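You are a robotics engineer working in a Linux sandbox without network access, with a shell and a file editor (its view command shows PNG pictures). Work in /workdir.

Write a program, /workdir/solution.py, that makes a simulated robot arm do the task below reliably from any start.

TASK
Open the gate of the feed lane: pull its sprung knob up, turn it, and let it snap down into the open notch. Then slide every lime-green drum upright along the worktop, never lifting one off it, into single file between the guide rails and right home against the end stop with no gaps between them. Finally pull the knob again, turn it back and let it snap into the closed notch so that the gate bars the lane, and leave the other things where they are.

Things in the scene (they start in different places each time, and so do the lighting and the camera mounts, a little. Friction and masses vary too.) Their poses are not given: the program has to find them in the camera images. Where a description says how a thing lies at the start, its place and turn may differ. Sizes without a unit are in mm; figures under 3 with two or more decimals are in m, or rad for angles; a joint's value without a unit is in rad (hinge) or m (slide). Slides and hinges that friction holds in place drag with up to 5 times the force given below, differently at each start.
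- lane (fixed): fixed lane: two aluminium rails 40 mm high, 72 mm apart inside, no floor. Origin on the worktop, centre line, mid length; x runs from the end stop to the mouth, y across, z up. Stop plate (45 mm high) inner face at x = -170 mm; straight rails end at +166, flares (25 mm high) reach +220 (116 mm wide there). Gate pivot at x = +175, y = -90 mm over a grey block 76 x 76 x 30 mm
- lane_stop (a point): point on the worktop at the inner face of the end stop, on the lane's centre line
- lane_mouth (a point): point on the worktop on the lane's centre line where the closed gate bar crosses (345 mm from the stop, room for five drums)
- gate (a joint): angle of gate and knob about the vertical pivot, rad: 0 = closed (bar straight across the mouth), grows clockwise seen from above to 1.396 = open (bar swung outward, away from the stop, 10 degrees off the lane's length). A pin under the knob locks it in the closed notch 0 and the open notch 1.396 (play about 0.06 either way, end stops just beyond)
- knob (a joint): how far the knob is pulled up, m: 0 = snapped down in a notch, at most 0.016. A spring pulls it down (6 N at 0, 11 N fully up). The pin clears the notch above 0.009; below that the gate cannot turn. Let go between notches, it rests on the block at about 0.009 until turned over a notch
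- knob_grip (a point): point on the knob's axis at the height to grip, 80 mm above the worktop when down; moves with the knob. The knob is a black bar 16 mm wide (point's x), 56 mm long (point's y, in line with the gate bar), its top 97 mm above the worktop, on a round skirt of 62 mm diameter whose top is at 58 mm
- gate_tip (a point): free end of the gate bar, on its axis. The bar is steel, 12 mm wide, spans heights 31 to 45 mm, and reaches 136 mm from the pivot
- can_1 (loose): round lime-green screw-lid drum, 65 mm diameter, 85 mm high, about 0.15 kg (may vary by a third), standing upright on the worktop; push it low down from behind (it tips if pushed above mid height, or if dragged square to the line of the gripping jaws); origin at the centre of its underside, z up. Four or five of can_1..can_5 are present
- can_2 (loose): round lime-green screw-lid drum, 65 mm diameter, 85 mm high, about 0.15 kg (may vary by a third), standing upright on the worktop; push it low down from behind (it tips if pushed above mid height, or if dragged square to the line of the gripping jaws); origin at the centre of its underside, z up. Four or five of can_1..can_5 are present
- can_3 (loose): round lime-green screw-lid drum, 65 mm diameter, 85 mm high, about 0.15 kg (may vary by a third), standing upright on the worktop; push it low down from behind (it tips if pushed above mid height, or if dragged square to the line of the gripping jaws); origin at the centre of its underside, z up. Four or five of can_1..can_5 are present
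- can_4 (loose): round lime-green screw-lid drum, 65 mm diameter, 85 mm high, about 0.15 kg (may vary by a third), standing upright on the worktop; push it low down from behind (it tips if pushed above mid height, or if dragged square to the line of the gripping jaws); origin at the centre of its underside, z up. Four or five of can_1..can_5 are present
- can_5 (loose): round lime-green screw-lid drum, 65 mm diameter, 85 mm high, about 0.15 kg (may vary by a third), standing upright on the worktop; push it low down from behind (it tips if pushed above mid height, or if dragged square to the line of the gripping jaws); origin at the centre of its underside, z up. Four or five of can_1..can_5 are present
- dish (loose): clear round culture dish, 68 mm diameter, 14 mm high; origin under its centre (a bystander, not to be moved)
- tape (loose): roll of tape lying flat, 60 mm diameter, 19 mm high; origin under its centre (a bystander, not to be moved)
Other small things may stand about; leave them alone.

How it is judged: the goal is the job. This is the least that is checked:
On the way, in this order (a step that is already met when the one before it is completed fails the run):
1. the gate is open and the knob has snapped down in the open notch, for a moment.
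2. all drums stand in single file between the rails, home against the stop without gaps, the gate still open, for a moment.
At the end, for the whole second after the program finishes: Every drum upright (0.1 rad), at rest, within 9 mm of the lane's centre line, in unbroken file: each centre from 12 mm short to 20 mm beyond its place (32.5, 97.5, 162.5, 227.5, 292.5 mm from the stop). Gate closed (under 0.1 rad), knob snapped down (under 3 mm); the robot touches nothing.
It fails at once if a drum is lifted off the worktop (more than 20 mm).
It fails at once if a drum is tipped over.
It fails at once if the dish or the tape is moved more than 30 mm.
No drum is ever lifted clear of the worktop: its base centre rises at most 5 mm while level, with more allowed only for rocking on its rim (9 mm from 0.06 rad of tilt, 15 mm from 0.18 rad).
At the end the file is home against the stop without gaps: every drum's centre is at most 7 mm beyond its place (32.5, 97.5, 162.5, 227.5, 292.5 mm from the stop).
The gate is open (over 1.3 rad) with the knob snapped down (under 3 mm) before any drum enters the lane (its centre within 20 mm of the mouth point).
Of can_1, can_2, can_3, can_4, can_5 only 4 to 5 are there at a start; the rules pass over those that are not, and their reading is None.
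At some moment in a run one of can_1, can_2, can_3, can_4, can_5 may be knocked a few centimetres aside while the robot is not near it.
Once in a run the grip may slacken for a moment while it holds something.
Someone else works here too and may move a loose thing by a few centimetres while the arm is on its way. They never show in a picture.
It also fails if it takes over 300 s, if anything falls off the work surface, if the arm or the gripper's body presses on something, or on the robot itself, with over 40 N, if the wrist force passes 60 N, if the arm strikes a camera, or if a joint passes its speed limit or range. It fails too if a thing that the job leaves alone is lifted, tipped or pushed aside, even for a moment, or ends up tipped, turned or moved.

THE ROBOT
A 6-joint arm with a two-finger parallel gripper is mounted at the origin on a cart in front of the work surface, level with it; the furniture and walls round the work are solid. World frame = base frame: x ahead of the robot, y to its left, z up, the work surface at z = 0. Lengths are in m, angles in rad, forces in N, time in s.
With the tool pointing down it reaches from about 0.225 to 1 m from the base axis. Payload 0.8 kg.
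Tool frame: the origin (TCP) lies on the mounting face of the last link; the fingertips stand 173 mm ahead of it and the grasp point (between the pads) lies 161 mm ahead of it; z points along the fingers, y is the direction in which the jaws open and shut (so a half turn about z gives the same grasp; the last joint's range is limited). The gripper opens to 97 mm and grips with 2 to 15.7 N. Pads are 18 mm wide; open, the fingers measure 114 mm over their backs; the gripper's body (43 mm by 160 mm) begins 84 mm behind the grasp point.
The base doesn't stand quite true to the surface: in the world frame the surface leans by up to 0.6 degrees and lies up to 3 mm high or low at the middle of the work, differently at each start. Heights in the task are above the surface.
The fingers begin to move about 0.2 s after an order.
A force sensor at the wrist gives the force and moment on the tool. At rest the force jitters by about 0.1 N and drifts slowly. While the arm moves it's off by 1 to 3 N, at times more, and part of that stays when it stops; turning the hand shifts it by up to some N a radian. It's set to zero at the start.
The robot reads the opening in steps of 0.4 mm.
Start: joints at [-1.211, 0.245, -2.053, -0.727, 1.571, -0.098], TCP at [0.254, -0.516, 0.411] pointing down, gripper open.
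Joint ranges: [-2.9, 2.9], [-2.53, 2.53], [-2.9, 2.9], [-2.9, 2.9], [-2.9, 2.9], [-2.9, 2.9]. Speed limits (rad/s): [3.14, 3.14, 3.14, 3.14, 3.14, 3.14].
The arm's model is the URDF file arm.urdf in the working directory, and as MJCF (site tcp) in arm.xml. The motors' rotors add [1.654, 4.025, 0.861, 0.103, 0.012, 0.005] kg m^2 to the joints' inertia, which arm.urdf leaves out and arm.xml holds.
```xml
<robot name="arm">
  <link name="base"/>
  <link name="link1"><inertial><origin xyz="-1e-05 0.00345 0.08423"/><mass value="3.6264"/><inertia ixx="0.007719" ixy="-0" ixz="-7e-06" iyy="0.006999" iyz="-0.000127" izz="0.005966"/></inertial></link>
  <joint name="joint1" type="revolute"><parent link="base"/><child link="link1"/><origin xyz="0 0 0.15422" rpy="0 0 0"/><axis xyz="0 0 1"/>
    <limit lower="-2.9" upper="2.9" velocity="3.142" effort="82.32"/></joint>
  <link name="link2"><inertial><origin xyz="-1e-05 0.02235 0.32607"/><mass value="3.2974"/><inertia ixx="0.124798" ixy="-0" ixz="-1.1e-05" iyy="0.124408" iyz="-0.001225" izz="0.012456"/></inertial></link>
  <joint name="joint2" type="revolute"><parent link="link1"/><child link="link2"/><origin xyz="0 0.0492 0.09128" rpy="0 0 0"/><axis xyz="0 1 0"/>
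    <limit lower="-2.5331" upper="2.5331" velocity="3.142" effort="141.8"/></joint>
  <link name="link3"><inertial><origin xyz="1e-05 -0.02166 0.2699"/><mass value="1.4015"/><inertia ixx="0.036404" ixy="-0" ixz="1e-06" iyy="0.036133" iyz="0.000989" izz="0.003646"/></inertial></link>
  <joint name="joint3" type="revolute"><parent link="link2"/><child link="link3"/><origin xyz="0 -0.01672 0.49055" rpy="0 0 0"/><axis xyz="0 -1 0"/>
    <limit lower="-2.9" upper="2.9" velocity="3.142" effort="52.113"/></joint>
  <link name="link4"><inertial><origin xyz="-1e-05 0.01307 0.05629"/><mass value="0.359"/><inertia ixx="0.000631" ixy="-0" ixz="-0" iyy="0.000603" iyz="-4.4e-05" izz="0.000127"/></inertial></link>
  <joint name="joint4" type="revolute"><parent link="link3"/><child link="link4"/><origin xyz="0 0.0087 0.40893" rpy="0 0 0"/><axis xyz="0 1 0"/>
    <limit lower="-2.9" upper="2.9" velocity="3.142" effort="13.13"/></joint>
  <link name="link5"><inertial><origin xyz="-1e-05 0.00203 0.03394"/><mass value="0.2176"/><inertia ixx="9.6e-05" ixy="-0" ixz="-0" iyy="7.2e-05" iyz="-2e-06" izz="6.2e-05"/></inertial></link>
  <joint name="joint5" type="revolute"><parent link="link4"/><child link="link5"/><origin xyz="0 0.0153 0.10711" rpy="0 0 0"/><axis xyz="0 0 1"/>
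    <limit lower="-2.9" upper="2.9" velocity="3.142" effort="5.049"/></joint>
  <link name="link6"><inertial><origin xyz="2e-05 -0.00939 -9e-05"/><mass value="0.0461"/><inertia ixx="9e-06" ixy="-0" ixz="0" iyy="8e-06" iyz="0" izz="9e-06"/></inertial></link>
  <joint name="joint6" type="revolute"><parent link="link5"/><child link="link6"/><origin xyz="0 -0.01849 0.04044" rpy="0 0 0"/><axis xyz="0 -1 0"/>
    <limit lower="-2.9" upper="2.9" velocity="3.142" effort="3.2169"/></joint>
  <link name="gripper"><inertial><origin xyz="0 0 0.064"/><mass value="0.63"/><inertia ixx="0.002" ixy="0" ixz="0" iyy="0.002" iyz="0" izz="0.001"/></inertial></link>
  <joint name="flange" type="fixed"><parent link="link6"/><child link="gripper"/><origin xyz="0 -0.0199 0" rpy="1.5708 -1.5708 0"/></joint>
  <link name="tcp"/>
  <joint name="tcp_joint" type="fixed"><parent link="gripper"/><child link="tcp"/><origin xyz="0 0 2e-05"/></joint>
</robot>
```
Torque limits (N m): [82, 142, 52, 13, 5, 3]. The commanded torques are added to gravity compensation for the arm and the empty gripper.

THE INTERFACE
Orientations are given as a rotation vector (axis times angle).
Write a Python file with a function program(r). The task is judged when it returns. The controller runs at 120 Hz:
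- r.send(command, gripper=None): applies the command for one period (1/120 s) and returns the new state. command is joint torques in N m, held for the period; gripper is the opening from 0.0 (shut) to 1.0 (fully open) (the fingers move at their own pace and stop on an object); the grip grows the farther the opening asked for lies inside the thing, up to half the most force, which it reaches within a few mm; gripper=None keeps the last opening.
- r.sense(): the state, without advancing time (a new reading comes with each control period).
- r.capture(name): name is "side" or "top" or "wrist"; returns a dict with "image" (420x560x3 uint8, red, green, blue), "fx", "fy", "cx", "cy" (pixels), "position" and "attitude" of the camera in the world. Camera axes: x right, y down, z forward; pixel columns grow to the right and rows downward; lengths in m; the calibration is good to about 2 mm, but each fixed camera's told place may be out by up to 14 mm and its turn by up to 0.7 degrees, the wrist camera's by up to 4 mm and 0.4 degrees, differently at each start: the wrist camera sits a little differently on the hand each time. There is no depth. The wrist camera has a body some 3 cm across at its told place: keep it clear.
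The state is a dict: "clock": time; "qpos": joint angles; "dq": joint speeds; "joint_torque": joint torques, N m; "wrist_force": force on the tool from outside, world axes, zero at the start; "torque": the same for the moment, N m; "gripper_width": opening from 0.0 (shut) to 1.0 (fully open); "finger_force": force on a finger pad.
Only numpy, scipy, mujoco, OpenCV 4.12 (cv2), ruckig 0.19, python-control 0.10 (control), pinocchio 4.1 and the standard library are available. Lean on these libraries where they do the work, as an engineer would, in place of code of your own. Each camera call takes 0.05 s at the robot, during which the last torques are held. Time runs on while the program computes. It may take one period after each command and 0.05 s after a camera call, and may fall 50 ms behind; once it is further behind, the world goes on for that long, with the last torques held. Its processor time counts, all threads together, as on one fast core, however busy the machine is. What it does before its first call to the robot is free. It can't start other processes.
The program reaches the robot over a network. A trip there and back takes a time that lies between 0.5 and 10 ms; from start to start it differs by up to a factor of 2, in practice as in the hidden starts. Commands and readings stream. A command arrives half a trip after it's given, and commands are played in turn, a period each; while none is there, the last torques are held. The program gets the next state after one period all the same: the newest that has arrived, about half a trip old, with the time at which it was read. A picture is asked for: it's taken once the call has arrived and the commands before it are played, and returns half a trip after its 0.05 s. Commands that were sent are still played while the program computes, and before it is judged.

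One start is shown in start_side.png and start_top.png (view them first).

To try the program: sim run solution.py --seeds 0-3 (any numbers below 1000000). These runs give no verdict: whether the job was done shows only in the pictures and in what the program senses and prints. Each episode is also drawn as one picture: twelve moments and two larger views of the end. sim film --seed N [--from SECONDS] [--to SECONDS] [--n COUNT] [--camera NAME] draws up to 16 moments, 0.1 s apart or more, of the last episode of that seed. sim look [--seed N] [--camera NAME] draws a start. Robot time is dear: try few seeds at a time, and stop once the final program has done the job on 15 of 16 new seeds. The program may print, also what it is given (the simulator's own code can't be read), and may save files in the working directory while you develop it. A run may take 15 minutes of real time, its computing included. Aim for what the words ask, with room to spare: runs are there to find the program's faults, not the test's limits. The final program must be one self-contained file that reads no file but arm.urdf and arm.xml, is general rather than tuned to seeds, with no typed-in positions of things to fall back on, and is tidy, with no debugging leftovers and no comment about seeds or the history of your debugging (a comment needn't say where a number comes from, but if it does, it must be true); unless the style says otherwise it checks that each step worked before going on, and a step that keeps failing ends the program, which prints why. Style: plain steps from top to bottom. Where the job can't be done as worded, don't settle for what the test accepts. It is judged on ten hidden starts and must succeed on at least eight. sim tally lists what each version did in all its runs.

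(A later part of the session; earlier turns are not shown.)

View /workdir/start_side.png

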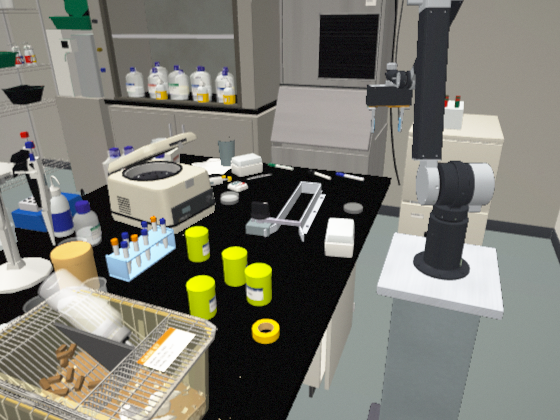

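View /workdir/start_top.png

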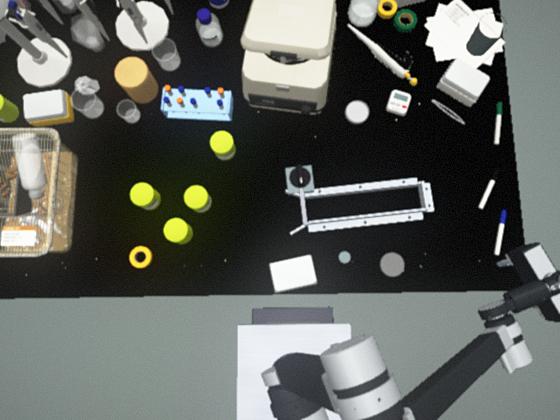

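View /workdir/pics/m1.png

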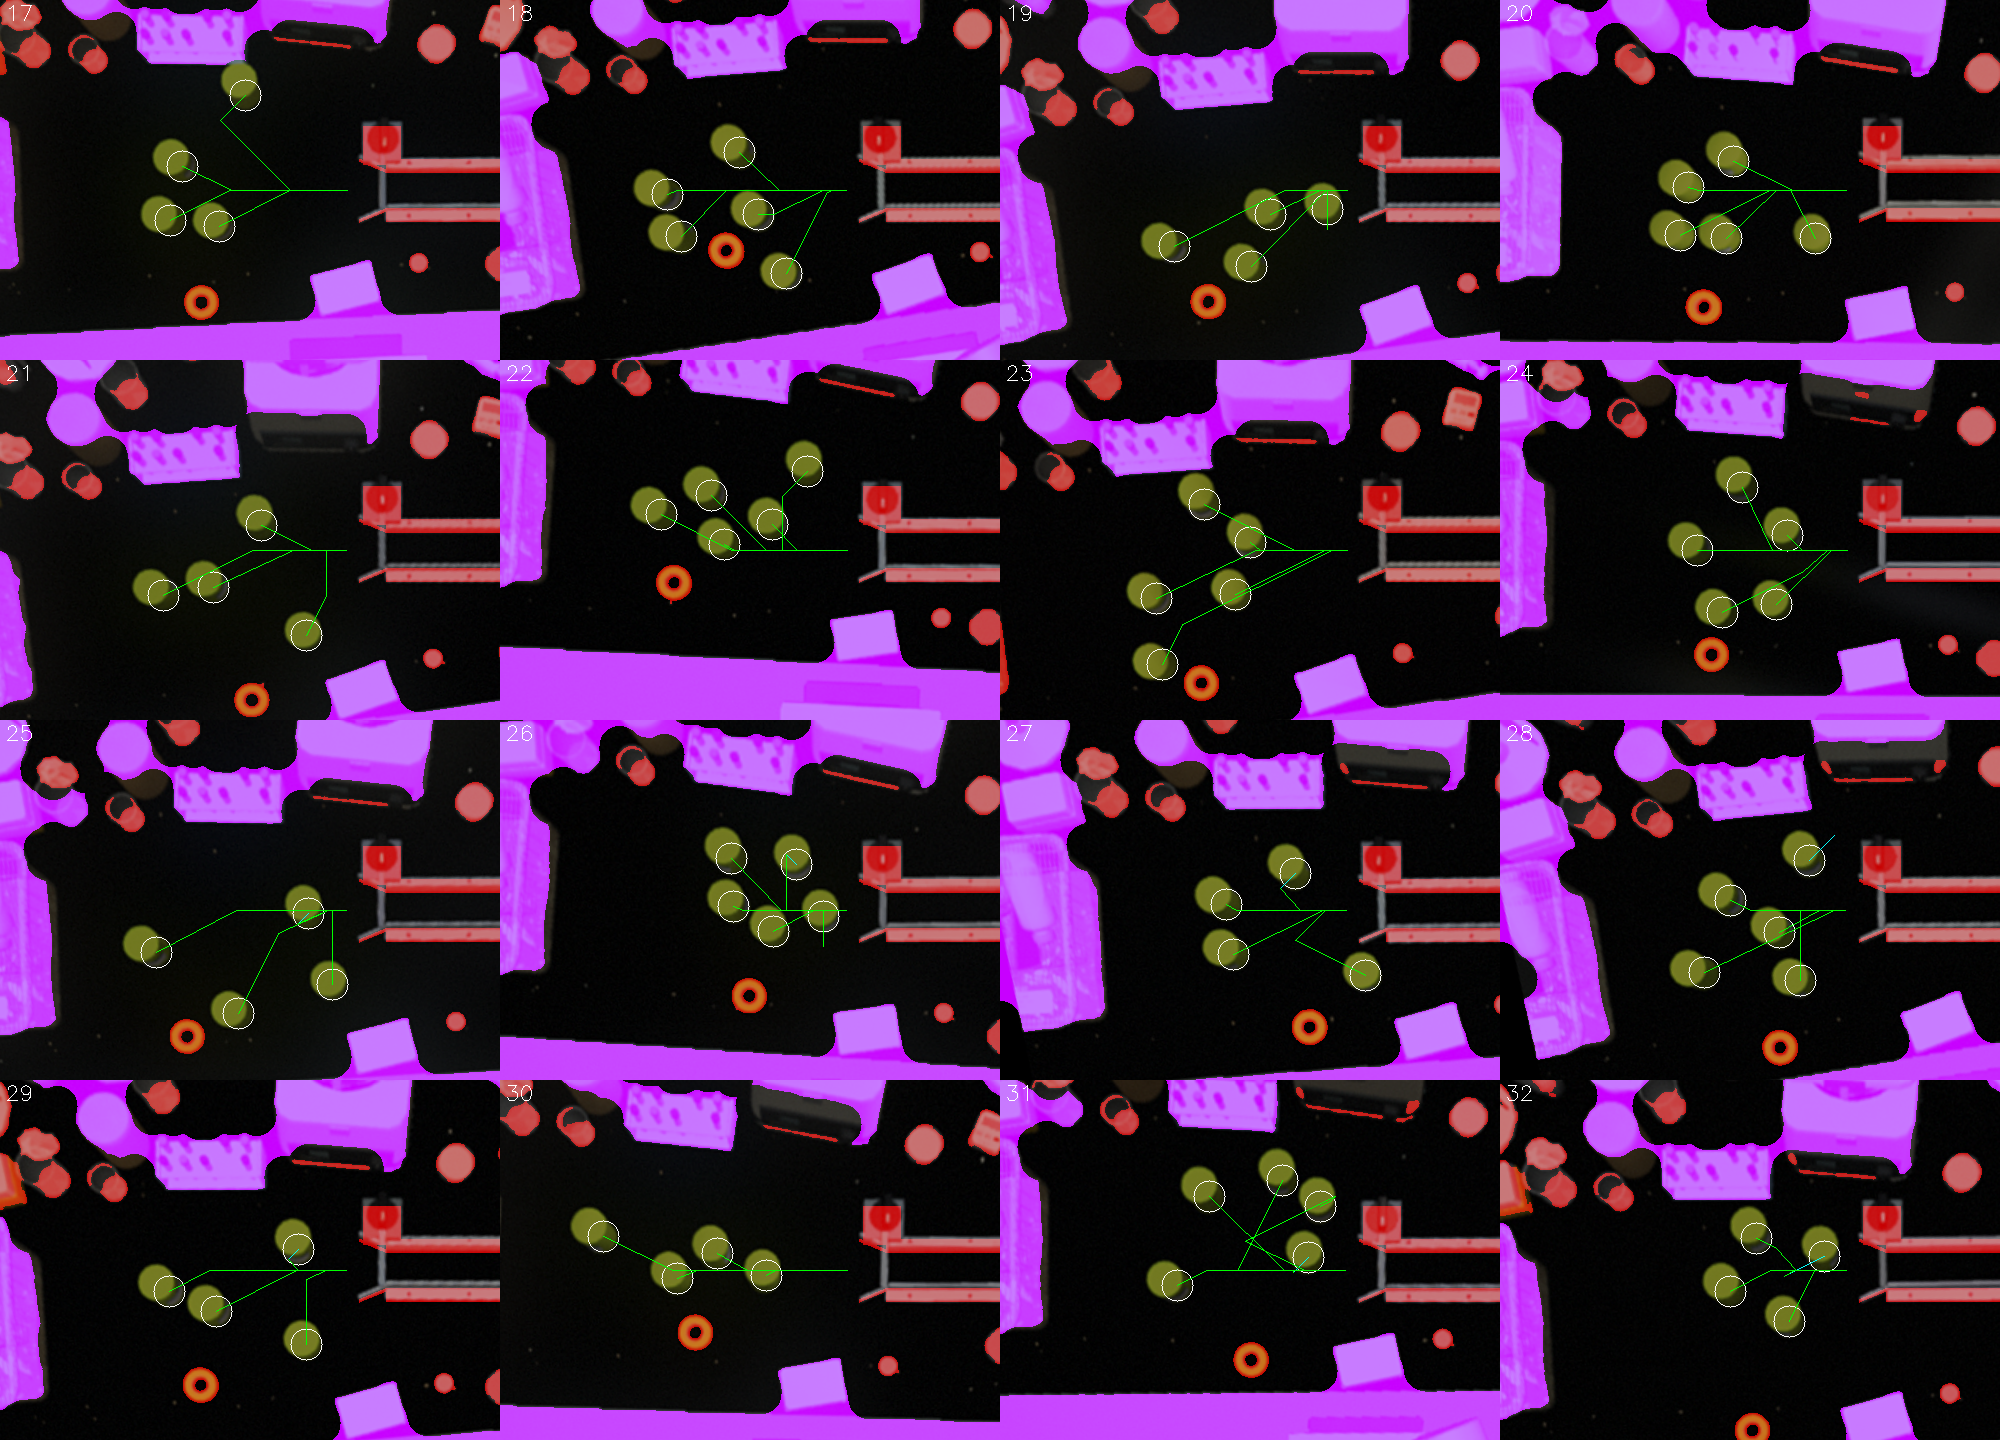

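```bash
cd /workdir && python - <<'EOF'
s=open('dev/p_plan.py').read()
a=s.index("        bright = cv2.GaussianBlur"); b=s.index("        for drum in drums:\n            ring")
s=s[:a]+'''        bright = cv2.GaussianBlur(view.sample(view.bright, lane.to_bench(self.PLACES), 0.0), (0, 0), 1.6)
        outlines = np.hypot(*np.gradient(bright)) > 2.8  # the worktop is dark and smooth, even in glare
        things = np.uint8(outlines | (bright > 110))
        things = cv2.erode(things, np.ones((3, 3), np.uint8), iterations=2) | np.uint8(outlines & (bright < 45))
'''.replace("        things = cv2.erode(things, np.ones((3, 3), np.uint8), iterations=2) | np.uint8(outlines & (bright < 45))\n","        things = cv2.erode(things, np.ones((3, 3), np.uint8))\n")+s[b:]
s=s.replace("DRUM_RADIUS + 0.006) * bar","DRUM_RADIUS + 0.010) * bar").replace("box(-0.21, 0.232, -0.072, 0.072)","box(-0.21, 0.236, -0.076, 0.076)").replace("box(0.127, 0.223, -0.138, -0.042)","box(0.123, 0.227, -0.142, -0.038)").replace("self.swing(0.014)","self.swing(0.018)")
s=s.replace("area > 0.075 ** 2","area > 0.08 ** 2").replace("area > 0.015 ** 2","area > 0.02 ** 2")
s=s.replace("def hand_room(self, xy, yaw):","def hand_room(self, gate, xy, yaw):").replace("chart.hand_room(places, yaw)","chart.hand_room(gate, places, yaw)")
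s=s.replace("        from_knob = np.linalg.norm(body - PIVOT, axis=-1) - SKIRT_RADIUS\n","""        off_knob = np.abs((body - PIVOT) @ turn(-gate)) - (KNOB_WIDTH / 2, KNOB_LENGTH / 2)
        from_knob = off_knob.max(axis=-1)
""")
s=s.replace("np.linspace(-0.08, 0.08, 5)","np.linspace(-0.08, 0.08, 7)")
s=s.replace("ending = 0.05 * (cost + opening) + np.where(spare > 0.025, 0, np.inf)","""to_mouth = np.linalg.norm(places - (ENTRY_X + 0.1, 0.05), axis=-1)
        ending = 0.05 * (cost + opening) + 0.8 * to_mouth + np.where(spare > 0.025, 0, np.inf)""")
s=s.replace('''"""Corners (x, y, yaw) of a way for a gripped drum, in the lane's frame, or None.''','''"""The cost and corners (x, y, yaw) of a way for a gripped drum, in the lane's frame.''')
s=s.replace("        return None","        return np.inf, None").replace("    nodes = []\n","    least, nodes = total[node], []\n").replace("    return way","    return least, way")
open('dev/p_plan.py','w').write(s)
s=open('dev/p_const.py').read()
s=s.replace("KNOB_WIDTH, KNOB_TOP, SKIRT_RADIUS = 0.016, 0.097, 0.031","KNOB_WIDTH, KNOB_LENGTH, KNOB_TOP = 0.016, 0.056, 0.097")
s+='''# How the hand works. Heights are those of the fingertips.
CLEAR_Z = 0.125       # passes over the knob and the drums
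HOP_Z = 0.100         # passes over a drum
SLIDE_Z = 0.012       # grips or pushes a drum
KNOB_Z = 0.065        # grips the knob
KNOB_PULL = 0.0135
KNOB_LEAN = 0.25      # keeps the camera back from whatever stands behind the knob
PUSH_TIP = 0.08       # lets the fingertips touch a drum first, low down
DRUM_GAP = 0.086      # jaws open round a drum
DRUM_GRIP = 0.060     # opening asked for to hold one
SHUT_HALF_WIDTH = 0.0085
ENTRY_X, RELEASE_X = 0.25, 0.158  # along the lane: where a drum is lined up, and let go

'''
open('dev/p_const.py','w').write(s)
s=open('dev/t_top.py').read()
a=s.index("        for i in sorted(sw"); b=s.index("        msg+=f")
s=s[:a]+'''        R=[(*plan_slide(ch,0 if sw else GATE_OPEN,D[i],D[:i]+D[i+1:],bool(sw)),i) for i in (sw or range(len(D)))]; n+=len(R)
        c,w,i=min(R,key=lambda r:r[0])
        if w is None: msg+=' STUCK'; break
'''+s[b:]
s=s.replace("DRUM_GAP=.086; ENTRY_X=.25\n","").replace('.sum():.1f}"','.sum():.1f}/{c:.1f}"')
open('dev/t_top.py','w').write(s)
EOF
cat > dev/p_job.py <<'EOF'
# ---------------------------------------------------------------- the steps

class Job:
    """The arm, what is known of the scene, and the steps that use both."""

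    def __init__(self, robot):
        self.arm = Arm(robot)
        self.corrections = {"top": np.zeros(6), "wrist": np.zeros(6)}
        self.lane = self.chart = None
        self.drums = []  # centres in the lane's frame
        self.gate, self.knob_lift = GATE_CLOSED, 0.0

    def say(self, text):
        print(f"{self.arm.state['clock']:6.1f} s  {text}")

    def look(self, camera):
        self.arm.rest()
        return View(self.arm.robot.capture(camera), self.arm, self.corrections[camera])

    def at(self, xy, z, yaw=0.0, lean=0.0, tip=0.0):
        """A hand pose given in the lane's frame."""
        return pose(self.lane.to_bench(xy), z, self.lane.hand_yaw + yaw, lean, tip)

    def jaws(self, gap, wait=True):
        """Ask for an opening; if told to wait, return the opening at which the fingers stop."""
        arm = self.arm
        arm.opening = gap / JAW_SPAN
        if wait:
            arm.wait(0.3)
            before = np.inf
            while abs(self.gap() - before) > 0.0005:
                before = self.gap()
                arm.wait(0.08)
        return self.gap()

    def gap(self):
        return self.arm.state["gripper_width"] * JAW_SPAN

    def feels(self, direction, limit):
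        """A test for the force along a direction having grown by the limit."""
        before = self.arm.wrench[:3].copy()
        return lambda: (self.arm.wrench[:3] - before) @ direction > limit

    def to_height(self, z, speed=0.25, stop=None):
        target = self.arm.pose.copy()
        target[2] = z
        return self.arm.move(target, speed, stop=stop)

    def lower(self, z):
        """Come straight down, unless the fingers meet something on the way."""
        return self.to_height(z, 0.1, stop=self.feels((0, 0, 1), 6))

    def travel(self, target):
        if self.arm.pose[2] < CLEAR_Z - 0.001:
            self.to_height(CLEAR_Z)
        self.arm.move(target)

    # ---- finding things

    def first_look(self):
        """Find the lane and the drums, roughly, in the top picture."""
        view = self.look("top")
        lane = match_lane(view, np.array([0.55, 0.0]), 0.4, np.radians(np.arange(0, 360, 3)))
        self.lane = match_lane(view, lane.origin, 0.02, lane.yaw + np.radians(np.arange(-3, 3, 0.5)))
        self.chart_from(view)
        if len(self.drums) not in (4, 5):
            raise Failure(f"{len(self.drums)} drums are to be seen, not four or five")
        self.say(f"found the lane and {len(self.drums)} drums")

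    def chart_from(self, view):
        drums = find_drums(view)
        self.drums = [self.lane.to_lane(drum) for drum in drums]
        self.chart = Chart(view, self.lane, drums)

    def lookout(self):
        """Hold the hand high over the lane, where it hides nothing in front of the mouth."""
        self.jaws(DRUM_GAP, wait=False)
        self.travel(self.at((0.02, 0), 0.22))

    def measure_lane(self):
        """Fit the lane and the wrist camera's true seat to views from all round."""
        self.lookout()
        views = [self.look("wrist")]
        self.lane = match_lane(views[0], self.lane.origin, 0.05,
                               self.lane.yaw + np.radians(np.arange(-4, 4, 0.5)))
        for xy, yaw in [((0.16, 0.0), -2.2), ((0.19, 0.06), -1.3), ((0.14, 0.0), 0.0), ((0.15, 0.06), 1.2)]:
            self.travel(self.at(xy, 0.17, yaw))
            views.append(self.look("wrist"))
        self.lane, self.corrections["wrist"] = fit_lane(views, self.lane)
        return views

    def calibrate_top_camera(self):
        """Make the top camera agree with the wrist camera about the drums and the knob."""
        middle = np.mean(self.drums, axis=0)
        self.travel(self.at(middle + (0, 0.06), 0.33))
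        drums = find_drums(self.look("wrist"))
        self.lookout()
        gate, _ = read_gate(self.look("wrist"), self.lane)
        view = self.look("top")
        pairs = [(view.pixels(seen, DRUM_HEIGHT), drum, DRUM_HEIGHT)
                 for seen in find_drums(view) for drum in drums if np.linalg.norm(seen - drum) < 0.04]
        if len(pairs) < 2:
            raise Failure("the top and wrist cameras do not agree about the drums")
        rough = match_lane(view, self.lane.origin, 0.05, [self.lane.yaw])
        pointer = find_pointer(view, pointer_place(rough, gate))
        if pointer is not None:
            pairs.append((pointer, pointer_place(self.lane, gate), KNOB_TOP))
        self.corrections["top"] = fit_top_camera(view, *zip(*pairs))

    def touch_worktop(self, wish):
        """Touch the worktop at a free spot near the wished one; returns the point touched."""
        spots = grid(np.arange(0.0, 0.6, 0.01), np.arange(-0.25, 0.25, 0.01)).reshape(-1, 2)
        self.jaws(0, wait=False)
        for _ in range(3):
            free = ((self.chart.read(self.chart.low_distance(self.gate, self.drums), spots) > 0.05)
                    & (self.chart.hand_room(self.gate, spots, 0.0) > 0.035))
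            spot = spots[np.argmin(np.linalg.norm(spots - wish, axis=1) + 10 * ~free)]
            self.travel(self.at(spot, CLEAR_Z))
            self.update_drums(self.look("wrist"))
            if min(np.linalg.norm(drum - spot) for drum in self.drums) < DRUM_RADIUS + 0.025:
                continue
            if self.lower(0.012):
                self.arm.wait(0.1)
                if not self.to_height(-0.012, 0.012, stop=self.feels((0, 0, 1), 4)):
                    return self.arm.hand()[0]
        raise Failure("could not feel the worktop")

    def level_frame(self, touched):
        """Lay the bench frame on the plane through the touched points."""
        touched = np.array(touched)
        slope_x, slope_y, height = np.linalg.lstsq(np.c_[touched[:, :2], np.ones(len(touched))],
                                                   touched[:, 2], rcond=None)[0]
        if np.hypot(slope_x, slope_y) > 0.02:
            raise Failure("the touched points do not lie on a level worktop")
        self.to_height(CLEAR_Z)
        self.arm.reframe(Rotation.from_rotvec([slope_y, -slope_x, 0]).as_matrix(), np.array([0, 0, height]))
        self.say(f"worktop leans by {1000 * slope_x:.1f}, {1000 * slope_y:.1f} mrad")

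    def update_drums(self, view):
        """Each lid in a wrist picture replaces the known drum nearest to it; returns which."""
        seen = []
        for drum in map(self.lane.to_lane, find_drums(view)):
            seen.append(int(np.argmin(np.linalg.norm(np.array(self.drums) - drum, axis=1))))
            self.drums[seen[-1]] = drum
        return seen

    def take_stock(self):
        """From the lookout: the gate and the file by the wrist camera, the rest from the top."""
        count = len(self.drums)
        for _ in range(3):
            self.lookout()
            view = self.look("wrist")
            self.gate, self.knob_lift = read_gate(view, self.lane)
            filed = [drum for drum in map(self.lane.to_lane, find_drums(view))
                     if in_lane(drum) and drum[0] < RELEASE_X + 0.02]
            self.chart_from(self.look("top"))
            self.drums = filed + [drum for drum in self.drums if (drum[0] > RELEASE_X or not in_lane(drum))
                                  and all(np.linalg.norm(drum - other) > 0.04 for other in filed)]
            if len(self.drums) == count:
                return
        raise Failure(f"{len(self.drums)} of the {count} drums are to be seen")

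    def file(self):
        """The drums in the lane, from the stop outward."""
        return sorted(filter(in_lane, self.drums), key=lambda drum: drum[0])

    def file_is_home(self):
        return all(abs(drum[0] - place_in_file(n)) < 0.004 for n, drum in enumerate(self.file()))

    def gate_is(self, notch):
        return abs(self.gate - notch) < 0.08 and abs(self.knob_lift) < 0.003

    # ---- the gate

    def turn_knob(self, notch):
        """Pull the knob, turn it to a notch and let it down there."""
        arm = self.arm

        def on_knob(z, gate):
            return self.at(PIVOT, z, -gate, KNOB_LEAN)

        if notch == GATE_OPEN:
            self.travel(self.at((0.27, 0.04), 0.15))
            self.update_drums(self.look("wrist"))
            if any(map(self.chart.in_swing, self.drums)):
                return self.say("a drum has got into the gate's swing")
        self.jaws(0.044, wait=False)
        self.travel(on_knob(CLEAR_Z, self.gate))
        if not self.lower(KNOB_Z):
            return self.say("the fingers met something above the knob")
        if abs(self.jaws(0) - KNOB_WIDTH) > 0.004:
            self.say("the knob is not between the fingers")
        else:
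            pull = KNOB_PULL - max(self.knob_lift, 0)
            self.to_height(KNOB_Z + pull, 0.03)
            twist = arm.wrench[5]
            if not arm.move(on_knob(KNOB_Z + pull, notch), spin=0.8,
                            stop=lambda: abs(arm.wrench[5] - twist) > 0.35):
                self.say("the knob would not turn")
            self.to_height(KNOB_Z - 0.001, 0.03, stop=self.feels((0, 0, 1), 12))
        self.jaws(0.044)

    # ---- the drums

    def plan(self, index, park):
        others = self.drums[:index] + self.drums[index + 1:]
        return plan_slide(self.chart, self.gate, self.drums[index], others, park)

    def grip_drum(self, choice, park):
        """Grip the easiest of some drums, low down; returns its way, or None if it did not work."""
        _, way, index = min(((*self.plan(index, park), index) for index in choice), key=lambda plan: plan[0])
        if way is None:
            raise Failure("no drum has a free way to slide along")
        self.jaws(DRUM_GAP, wait=False)
        for _ in range(3):
            self.travel(self.at(way[0, :2], CLEAR_Z, way[0, 2]))
            if index not in self.update_drums(self.look("wrist")):
                break
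            moved = np.linalg.norm(self.drums[index] - way[0, :2])
            _, way = self.plan(index, park)
            if way is None:
                break
            if moved < 0.01:
                self.arm.move(self.at(way[0, :2], HOP_Z, way[0, 2]))
                if self.lower(SLIDE_Z) and abs(self.jaws(DRUM_GRIP) - 2 * DRUM_RADIUS) < 0.004:
                    return way
                self.jaws(DRUM_GAP)
                break
        self.say("the drum is not where it was")
        return None

    def slide(self, way):
        """Slide the gripped drum along a way and let go; returns whether it got to the end."""
        arm = self.arm
        before = arm.wrench[:3].copy()

        def snagged():
            return np.linalg.norm(arm.wrench[:2] - before[:2]) > 12 or self.gap() < 2 * DRUM_RADIUS - 0.004

        # Held a shade lower than it was gripped, the drum keeps its weight on the worktop.
        done = all(arm.move(self.at((x, y), SLIDE_Z - 0.0007, yaw), 0.12, 1.0, stop=snagged)
                   for x, y, yaw in way[1:])
        self.jaws(DRUM_GAP)
        if not done:
            self.say("the drum snagged or slipped")
        return done

    def park_drum(self):
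        """Slide one drum out of the gate's swing."""
        way = self.grip_drum([i for i, drum in enumerate(self.drums) if self.chart.in_swing(drum)], park=True)
        if way is not None and self.slide(way):
            self.say("slid a drum out of the gate's swing")

    def feed_drum(self):
        """Slide one drum in between the rails and push it home."""
        count = len(self.file()) + 1
        way = self.grip_drum([i for i, drum in enumerate(self.drums) if not in_lane(drum)], park=False)
        if way is None:
            return
        way = np.r_[way, [(RELEASE_X, 0, 0)]]
        if self.slide(np.delete(way, -2, axis=0) if way[-3, 2] == 0 and way[-3, 1] == 0 else way):
            self.to_height(HOP_Z)
            self.push_home((RELEASE_X, 0), count)

    def push_home(self, last, count):
        """With shut fingers, push the file's last drum until the file stands against the stop."""
        arm = self.arm
        behind = DRUM_RADIUS + SHUT_HALF_WIDTH
        inward = np.r_[turn(self.lane.yaw) @ (-1, 0), 0]

        def pushing(x, z=SLIDE_Z):
            return self.at((x + behind, last[1] if x > RAIL_END_X else 0), z, tip=-PUSH_TIP)

        self.jaws(0, wait=False)
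        arm.move(pushing(last[0] + 0.012, HOP_Z))
        self.jaws(0)
        if not self.lower(SLIDE_Z):
            return self.say("there is no room behind the drum")
        blocked = self.feels(-inward, 10 + count)
        home = place_in_file(count - 1)
        if arm.move(pushing(min(last[0], home + 0.008)), 0.1, stop=blocked):
            arm.move(pushing(home - 0.006), 0.015, stop=blocked)
        reached = self.lane.to_lane(arm.hand()[0][:2])[0] - behind
        self.say(f"pushed drum {count} to {1000 * (reached - STOP_X):.1f} mm from the stop")
        arm.move(pushing(reached + 0.008), 0.08)


def in_lane(drum):
    return STOP_X < drum[0] < 0.21 and abs(drum[1]) < 0.025


def place_in_file(n):
    return STOP_X + (2 * n + 1) * DRUM_RADIUS


def program(r):
    job = Job(r)
    try:
        # 1. Find everything: by the top camera, by touch, then closely by the wrist camera.
        job.first_look()
        job.level_frame([job.touch_worktop(wish) for wish in [(0.05, 0.13), (0.5, 0.15), (0.4, -0.1)]])
        job.measure_lane()
        job.calibrate_top_camera()
        job.take_stock()

        # 2. Open the gate. A drum that stands in its swing is slid aside first.
        for _ in range(8):
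            if any(map(job.chart.in_swing, job.drums)):
                job.park_drum()
            else:
                job.turn_knob(GATE_OPEN)
            job.take_stock()
            job.say(f"gate at {job.gate:.3f} rad, knob at {1000 * job.knob_lift:.1f} mm")
            if job.gate_is(GATE_OPEN):
                break
        else:
            raise Failure("the gate would not open")

        # 3. Slide the drums in one by one, each right home before the next.
        for _ in range(len(job.drums) + 4):
            if job.file_is_home():
                job.feed_drum()
            else:
                job.travel(job.at(job.file()[-1], CLEAR_Z))
                job.push_home(job.file()[-1], len(job.file()))
            job.take_stock()
            job.say(f"file at {np.round(1000 * (np.array(job.file()).reshape(-1, 2) - (STOP_X, 0)), 1).tolist()} mm")
            if job.file_is_home() and len(job.file()) == len(job.drums):
                break
        else:
            raise Failure("the drums would not all go home")

        # 4. Shut the gate.
        for _ in range(4):
            job.turn_knob(GATE_CLOSED)
            job.take_stock()
            job.say(f"gate at {job.gate:.3f} rad, knob at {1000 * job.knob_lift:.1f} mm")
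            if job.gate_is(GATE_CLOSED):
                break
        else:
            raise Failure("the gate would not shut")
        if not job.file_is_home():
            raise Failure("the file has come apart behind the shut gate")
        job.say("done")
    except Failure as why:
        job.say(f"stopped: {why}")
    job.arm.rest()
EOF
python - <<'EOF'
s=open('/workdir/dev/p_arm.py').read()
s=s.replace('''        self.bench_rotation, self.bench_origin = np.eye(3), np.zeros(3)
''','')
s=s.replace('''        place, axes = self.hand()
        self.pose = pose(place, place[2], np.arctan2(axes[1, 0], axes[0, 0]))
''','''        self.reframe(np.eye(3), np.zeros(3))

    def reframe(self, rotation, origin):
        """Set the bench frame, and say in it where the hand is."""
        self.bench_rotation, self.bench_origin = rotation, origin
        place, axes = self.hand(self.q_goal)
        yaw, pitch, roll = Rotation.from_matrix(axes).as_euler("ZYX")
        self.pose = pose(place, place[2], yaw, -pitch, wrap(roll - np.pi))
''')
s=s.replace('''    def hand(self):
        """Measured place of the fingertips and axes of the hand."""
        flange, axes, _ = self.kinematics(self.state["qpos"])''','''    def hand(self, q=None):
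        """Place of the fingertips and axes of the hand, by default as measured."""
        flange, axes, _ = self.kinematics(self.state["qpos"] if q is None else q)''')
open('/workdir/dev/p_arm.py','w').write(s)
EOF
cat > dev/p_log.py <<'EOF'

_program = program
def program(r):
    import pickle, os, traceback
    class Tap:
        def __init__(s): s.log=[]; s.pics=[]
        def sense(s): return r.sense()
        def send(s,t,g=None):
            st=r.send(t,g); a=J[0].arm
            s.log.append(np.r_[st['clock'],st['qpos'],a.q_goal,a.pose,st['wrist_force'],st['torque'],st['gripper_width'],st['finger_force'],g,t,a.friction]); return st
        def capture(s,n):
            c=r.capture(n); a=J[0].arm; s.pics.append(dict(c,name=n,t=a.state['clock'],frame=(a.bench_rotation,a.bench_origin))); return c
    J=[]; init=Job.__init__
    def new(self,robot): J.append(self); init(self,robot)
    Job.__init__=new; tap=Tap()
    try: _program(tap)
    except Exception: print(traceback.format_exc())
    j=J[0]; print('corr',{k:(1000*v).round(1).tolist() for k,v in j.corrections.items()},'fric',j.arm.friction.round(2))
    tag='%d'%round(abs(tap.pics[0]['position'][0])*1e5); print('log',tag)
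    pickle.dump((np.array(tap.log),tap.pics,(*j.lane.origin,j.lane.yaw),j.corrections,(j.arm.bench_rotation,j.arm.bench_origin)),open(f'dev/log_{tag}.pkl','wb'))
EOF
cat > dev/build.sh <<'EOF'
cd /workdir/dev; cat p_head.py p_const.py p_arm.py > ../solution.py; echo >> ../solution.py; cat p_vision.py p_plan.py p_job.py >> ../solution.py; cat ../solution.py p_log.py > logged.py
EOF
sh dev/build.sh
cat > dev/t_fit.py <<'EOF'
import pickle,time
exec(open('solution.py').read())
class A: bench_rotation=np.eye(3); bench_origin=np.zeros(3)
log,pics=pickle.load(open('dev/p1.pkl','rb'))
v=View(pics[0],A,np.zeros(6)); lane=match_lane(v,np.array([.55,0]),.4,np.radians(np.arange(0,360,3)))
W=[View(p,A,np.zeros(6)) for p in pics if p['name']=='wrist']; W=[W[i] for i in (1,2,4,5)]
print(lane.origin,lane.yaw); lane=match_lane(W[0],lane.origin,.05,lane.yaw+np.radians(np.arange(-4,4,.5))); print(lane.origin,lane.yaw)
t=time.time(); lane,c=fit_lane(W,lane); print(time.time()-t,lane.origin,lane.yaw,c*1000)
for w in W:
    w.aim(c); print(read_gate(w,lane),[(1000*d).round(1) for d in find_drums(w)])
print(find_pointer(v,pointer_place(match_lane(v,lane.origin,.05,[lane.yaw]),0.)),v.pixels(pointer_place(lane,0.),KNOB_TOP),[(1000*d).round(1) for d in find_drums(v)])
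EOF
python dev/t_fit.py; python dev/t_top.py | cut -d' ' -f1,9- | sed 's/.* t //' 
```

View /workdir/pics/m1.png

```text
[ 0.574 -0.212] 1.6755160819145565
[ 0.558 -0.212] 1.6493361431346416
0.5158405303955078 [ 0.56282274 -0.21745145] 1.6702937457770939 [-2.98390812 -0.85709524 -2.79703869 -7.17537815  2.65054419  3.13651054]
(np.float64(3.3306690738754696e-16), np.float64(0.000269540643477504)) [array([631.1, 189.7]), array([422.9, 106.4]), array([607.9,  84.9])]
(np.float64(3.3306690738754696e-16), np.float64(-0.0009026857827624689)) [array([631.2, 190.4]), array([423.1, 105.9]), array([607.7,  85.6])]
(np.float64(3.3306690738754696e-16), np.float64(0.0005334546517049287)) [array([631.8, 190.1]), array([608.4,  85.6])]
(np.float64(0.00912050796973438), np.float64(0.00021773913112822053)) [array([608.5,  88.7]), array([501.4, 248.8]), array([423.3, 107.9])]
[308.0346988  158.18704528] [309.5964386  162.40009259] [array([437.7, 111.1]), array([622.4,  91.7]), array([514.8, 252.8]), array([646.1, 196.9])]
1 0.15 0.41  F5:0.5/0.4 F5:1.6/0.4 F5:0.5/0.4 F5:0.5/0.4 F7:1.1/0.6
2 0.12 0.38  F5:0.5/0.5 F5:1.6/0.3 F6:0.8/0.6 F6:0.8/0.6 F9:2.0/0.7
3 0.12 0.41  F6:1.6/0.5 F5:0.8/0.4 F5:1.1/0.5 F5:0.5/0.5 F5:0.5/0.5
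4 0.14 0.11 0.40  F5:0.8/0.4 F5:0.5/0.5 F5:1.6/0.5 F5:0.5/0.6 F7:1.1/0.9
5 0.15 0.10 0.34  P2:0.0/0.2 P2:0.0/0.3 F4:0.5/0.3 F5:1.1/0.4 F5:0.5/0.4 F5:0.5/0.4 F7:2.4/0.6
6 0.71 0.16 0.12 0.45  F3:0.0/0.3 F5:0.5/0.4 F5:0.5/0.6 F8:3.0/0.6
7 0.16 0.13 0.46  F5:0.5/0.3 F5:0.8/0.4 F5:0.5/0.5 F5:0.5/0.5
8 0.11 0.39  P2:0.0/0.3 F5:0.8/0.4 F5:0.5/0.3 F5:0.5/0.5 F5:1.1/0.5 F5:0.5/0.6
9 0.11 0.09 0.38  P2:0.0/0.2 F3:0.0/0.3 F5:0.5/0.4 F7:1.1/0.4 F5:1.1/0.5
10 0.19 0.11 0.39  F5:0.5/0.4 F5:0.8/0.6 F7:1.4/0.6 F5:0.5/0.6
11 0.13 0.12 0.37  F5:0.8/0.3 F5:0.5/0.5 F5:0.5/0.6 F5:0.5/0.7 F9:2.4/1.1
12 0.08 0.37  P4:0.5/0.5 F3:0.0/0.3 F7:1.6/0.4 F6:1.4/0.5 F5:0.5/0.5
13 0.11 0.11 0.38  F6:1.1/0.3 F5:0.5/0.3 F5:0.8/0.5 F5:0.5/0.6
14 0.11 0.13 0.38  F5:0.8/0.4 F5:0.5/0.4 F5:0.8/0.6 F7:1.1/0.6
15 0.11 0.09 0.36  F5:0.5/0.4 F5:0.5/0.4 F5:0.8/0.5 F5:0.5/0.6
16 0.17 0.13 0.28  F5:0.5/0.3 F7:1.1/0.5 F5:0.5/0.5 F7:1.6/0.5 F5:0.5/0.6
17 0.08 0.07 0.30  F5:0.5/0.4 F5:0.5/0.5 F5:0.5/0.5 F7:2.4/0.8
18 0.09 0.31  F7:0.9/0.4 F5:0.8/0.4 F7:1.1/0.6 F5:0.5/0.6 F5:1.6/0.7
19 0.08 0.07 0.25  P2:0.0/0.2 F7:1.1/0.4 F5:0.5/0.3 F5:0.8/0.4 F5:0.5/0.5
20 0.07 0.26  F5:0.5/0.4 F5:0.5/0.5 F6:1.6/0.5 F5:0.8/0.5 F5:0.5/0.5
21 0.09 0.07 0.28  F5:0.5/0.4 F5:0.5/0.6 F5:0.5/0.5 F7:2.0/0.6
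22 0.11 0.07 0.31  F5:0.8/0.4 F5:0.5/0.4 F5:0.8/0.5 F5:0.5/0.6 F7:1.7/0.6
23 0.07 0.06 0.34  F5:0.5/0.4 F5:0.5/0.4 F5:0.5/0.6 F6:1.1/0.9 F5:2.7/1.2
24 0.14 0.09 0.39  F5:0.8/0.3 F3:0.0/0.4 F5:0.8/0.4 F5:1.1/0.7 F5:0.5/0.7
25 0.71 0.13 0.11 0.41  P2:0.0/0.1 F5:0.5/0.3 F5:0.5/0.5 F7:0.8/0.6 F8:3.0/0.7
26 0.14 0.12 0.38  P2:0.0/0.2 P2:0.0/0.2 F5:1.6/0.4 F5:0.5/0.4 F5:1.1/0.4 F5:0.5/0.4 F5:0.8/0.5
27 0.12 0.46  P2:0.0/0.2 F5:0.8/0.4 F5:0.5/0.4 F5:0.5/0.4 F7:1.6/0.6
28 0.11 0.36  P2:0.0/0.4 F5:0.5/0.3 F5:0.5/0.4 F7:1.1/0.4 F5:0.5/0.6 STUCK
29 0.09 0.10 0.32  P2:0.0/0.2 F5:0.5/0.3 F5:0.5/0.4 F5:0.5/0.5 F6:1.6/0.5
30 0.08 0.10 0.32  F5:0.5/0.3 F5:0.5/0.5 F5:0.5/0.6 F5:0.5/0.6
31 0.10 0.08 0.35  P2:0.0/0.2 F3:0.0/0.2 F5:0.8/0.5 F5:0.5/0.5 F5:1.1/0.7 F9:2.7/1.3
32 0.10 0.11 0.35  P2:0.0/0.3 F5:0.5/0.3 F5:0.8/0.4 F7:0.9/0.5 F7:2.7/0.8
33 0.14 0.11 0.38  F5:0.5/0.4 F5:0.8/0.4 F5:0.8/0.5 F5:0.5/0.6
34 0.12 0.35  F5:0.5/0.3 F5:0.5/0.4 F5:0.5/0.5 F5:0.5/0.6 F9:3.1/1.0
35 0.12 0.12 0.37  F5:0.5/0.3 F5:0.5/0.4 F5:0.5/0.5 F5:0.5/0.6
36 0.11 0.31  P2:0.0/0.2 F5:0.5/0.3 F3:0.0/0.3 F5:1.1/0.4 F5:0.8/0.6
37 0.12 0.37  P2:0.0/0.3 F5:0.8/0.3 F5:0.5/0.4 F5:0.5/0.5 F7:1.6/0.5
38 0.11 0.12 0.32  P2:0.0/0.2 F5:0.8/0.3 F5:0.5/0.4 F5:0.8/0.5 F7:2.4/0.8
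39 0.11 0.08 0.31  F5:0.5/0.3 F4:0.5/0.6 F5:0.5/0.6 F7:1.6/0.8
40 0.16 0.07 0.40  F5:0.5/0.3 F5:0.8/0.4 F6:0.9/0.6 F5:0.5/0.6
41 0.08 0.35  F5:0.5/0.3 F5:0.5/0.5 F6:1.1/0.5 F7:1.6/0.5 F5:0.5/0.6
42 0.16 0.08 0.28  F5:0.5/0.4 F5:1.1/0.4 F7:1.6/0.4 F5:0.8/0.6 F5:0.5/0.6
43 0.08 0.32  F6:0.8/0.4 F5:0.5/0.4 F5:0.5/0.5 F5:0.5/0.5
44 0.50 0.16 0.11 0.28  F6:1.6/0.4 F5:0.8/0.4 F5:0.8/0.4 F9:2.7/1.1
45 0.09 0.08 0.34  F6:1.6/0.4 F5:0.5/0.4 F5:0.8/0.5 F5:0.5/0.6
46 0.38 0.08 0.29  F5:1.1/0.4 F5:0.8/0.4 F5:0.5/0.4 F5:0.5/0.5 F5:0.5/0.5
47 0.12 0.09 0.38  P2:0.0/0.3 F5:0.5/0.4 F5:0.5/0.4 F5:0.8/0.4 F5:0.5/0.5 F5:1.6/0.6
48 0.08 0.28  F5:0.5/0.4 F5:1.6/0.5 F5:0.5/0.5 F9:2.7/0.9
49 0.07 0.23  P2:0.0/0.2 F3:0.0/0.3 F5:0.5/0.4 F7:1.1/0.5 F5:0.5/0.6 F7:2.4/0.7
50 0.34 0.17 0.07 0.23  P2:0.0/0.3 F5:0.5/0.3 F5:0.5/0.4 F5:1.6/0.6 F5:0.8/0.6 F7:2.0/0.8
51 0.33 0.17 0.10 0.21  F7:1.1/0.5 F5:0.8/0.5 F3:0.0/0.5 F5:0.5/0.6
52 0.07 0.38  F5:1.1/0.3 F5:0.8/0.5 F9:2.0/0.6 F7:2.0/0.7
53 0.63 0.15 0.12 0.27  F5:0.5/0.4 F5:0.5/0.5 F5:1.6/0.6 F5:0.8/0.6 F5:0.5/0.7
54 0.14 0.12 0.42  F5:0.5/0.4 F5:0.5/0.5 F6:0.8/0.6 F5:0.5/0.6 F5:0.5/0.7
55 0.25 0.12 0.37  F5:0.8/0.4 F5:0.5/0.3 F5:0.8/0.6 F5:0.5/0.7
56 0.16 0.12 0.41  F5:0.5/0.3 F5:1.6/0.6 F5:0.5/0.6 F5:0.5/0.7 F5:0.8/0.7
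57 0.14 0.11 0.42  F4:0.5/0.5 F5:0.5/0.6 F5:0.5/0.6 F5:0.8/0.6
58 0.12 0.39  F5:1.6/0.4 F5:0.8/0.4 F6:1.6/0.5 F7:1.1/0.7
59 0.08 0.10 0.42  F5:0.5/0.5 F5:0.5/0.4 F5:0.5/0.5 F5:0.5/0.5 F5:0.8/0.8
60 0.15 0.11 0.41  F7:0.9/0.6 F5:0.5/0.6 F5:0.8/0.7 F7:2.7/0.8 F5:0.8/0.9
```

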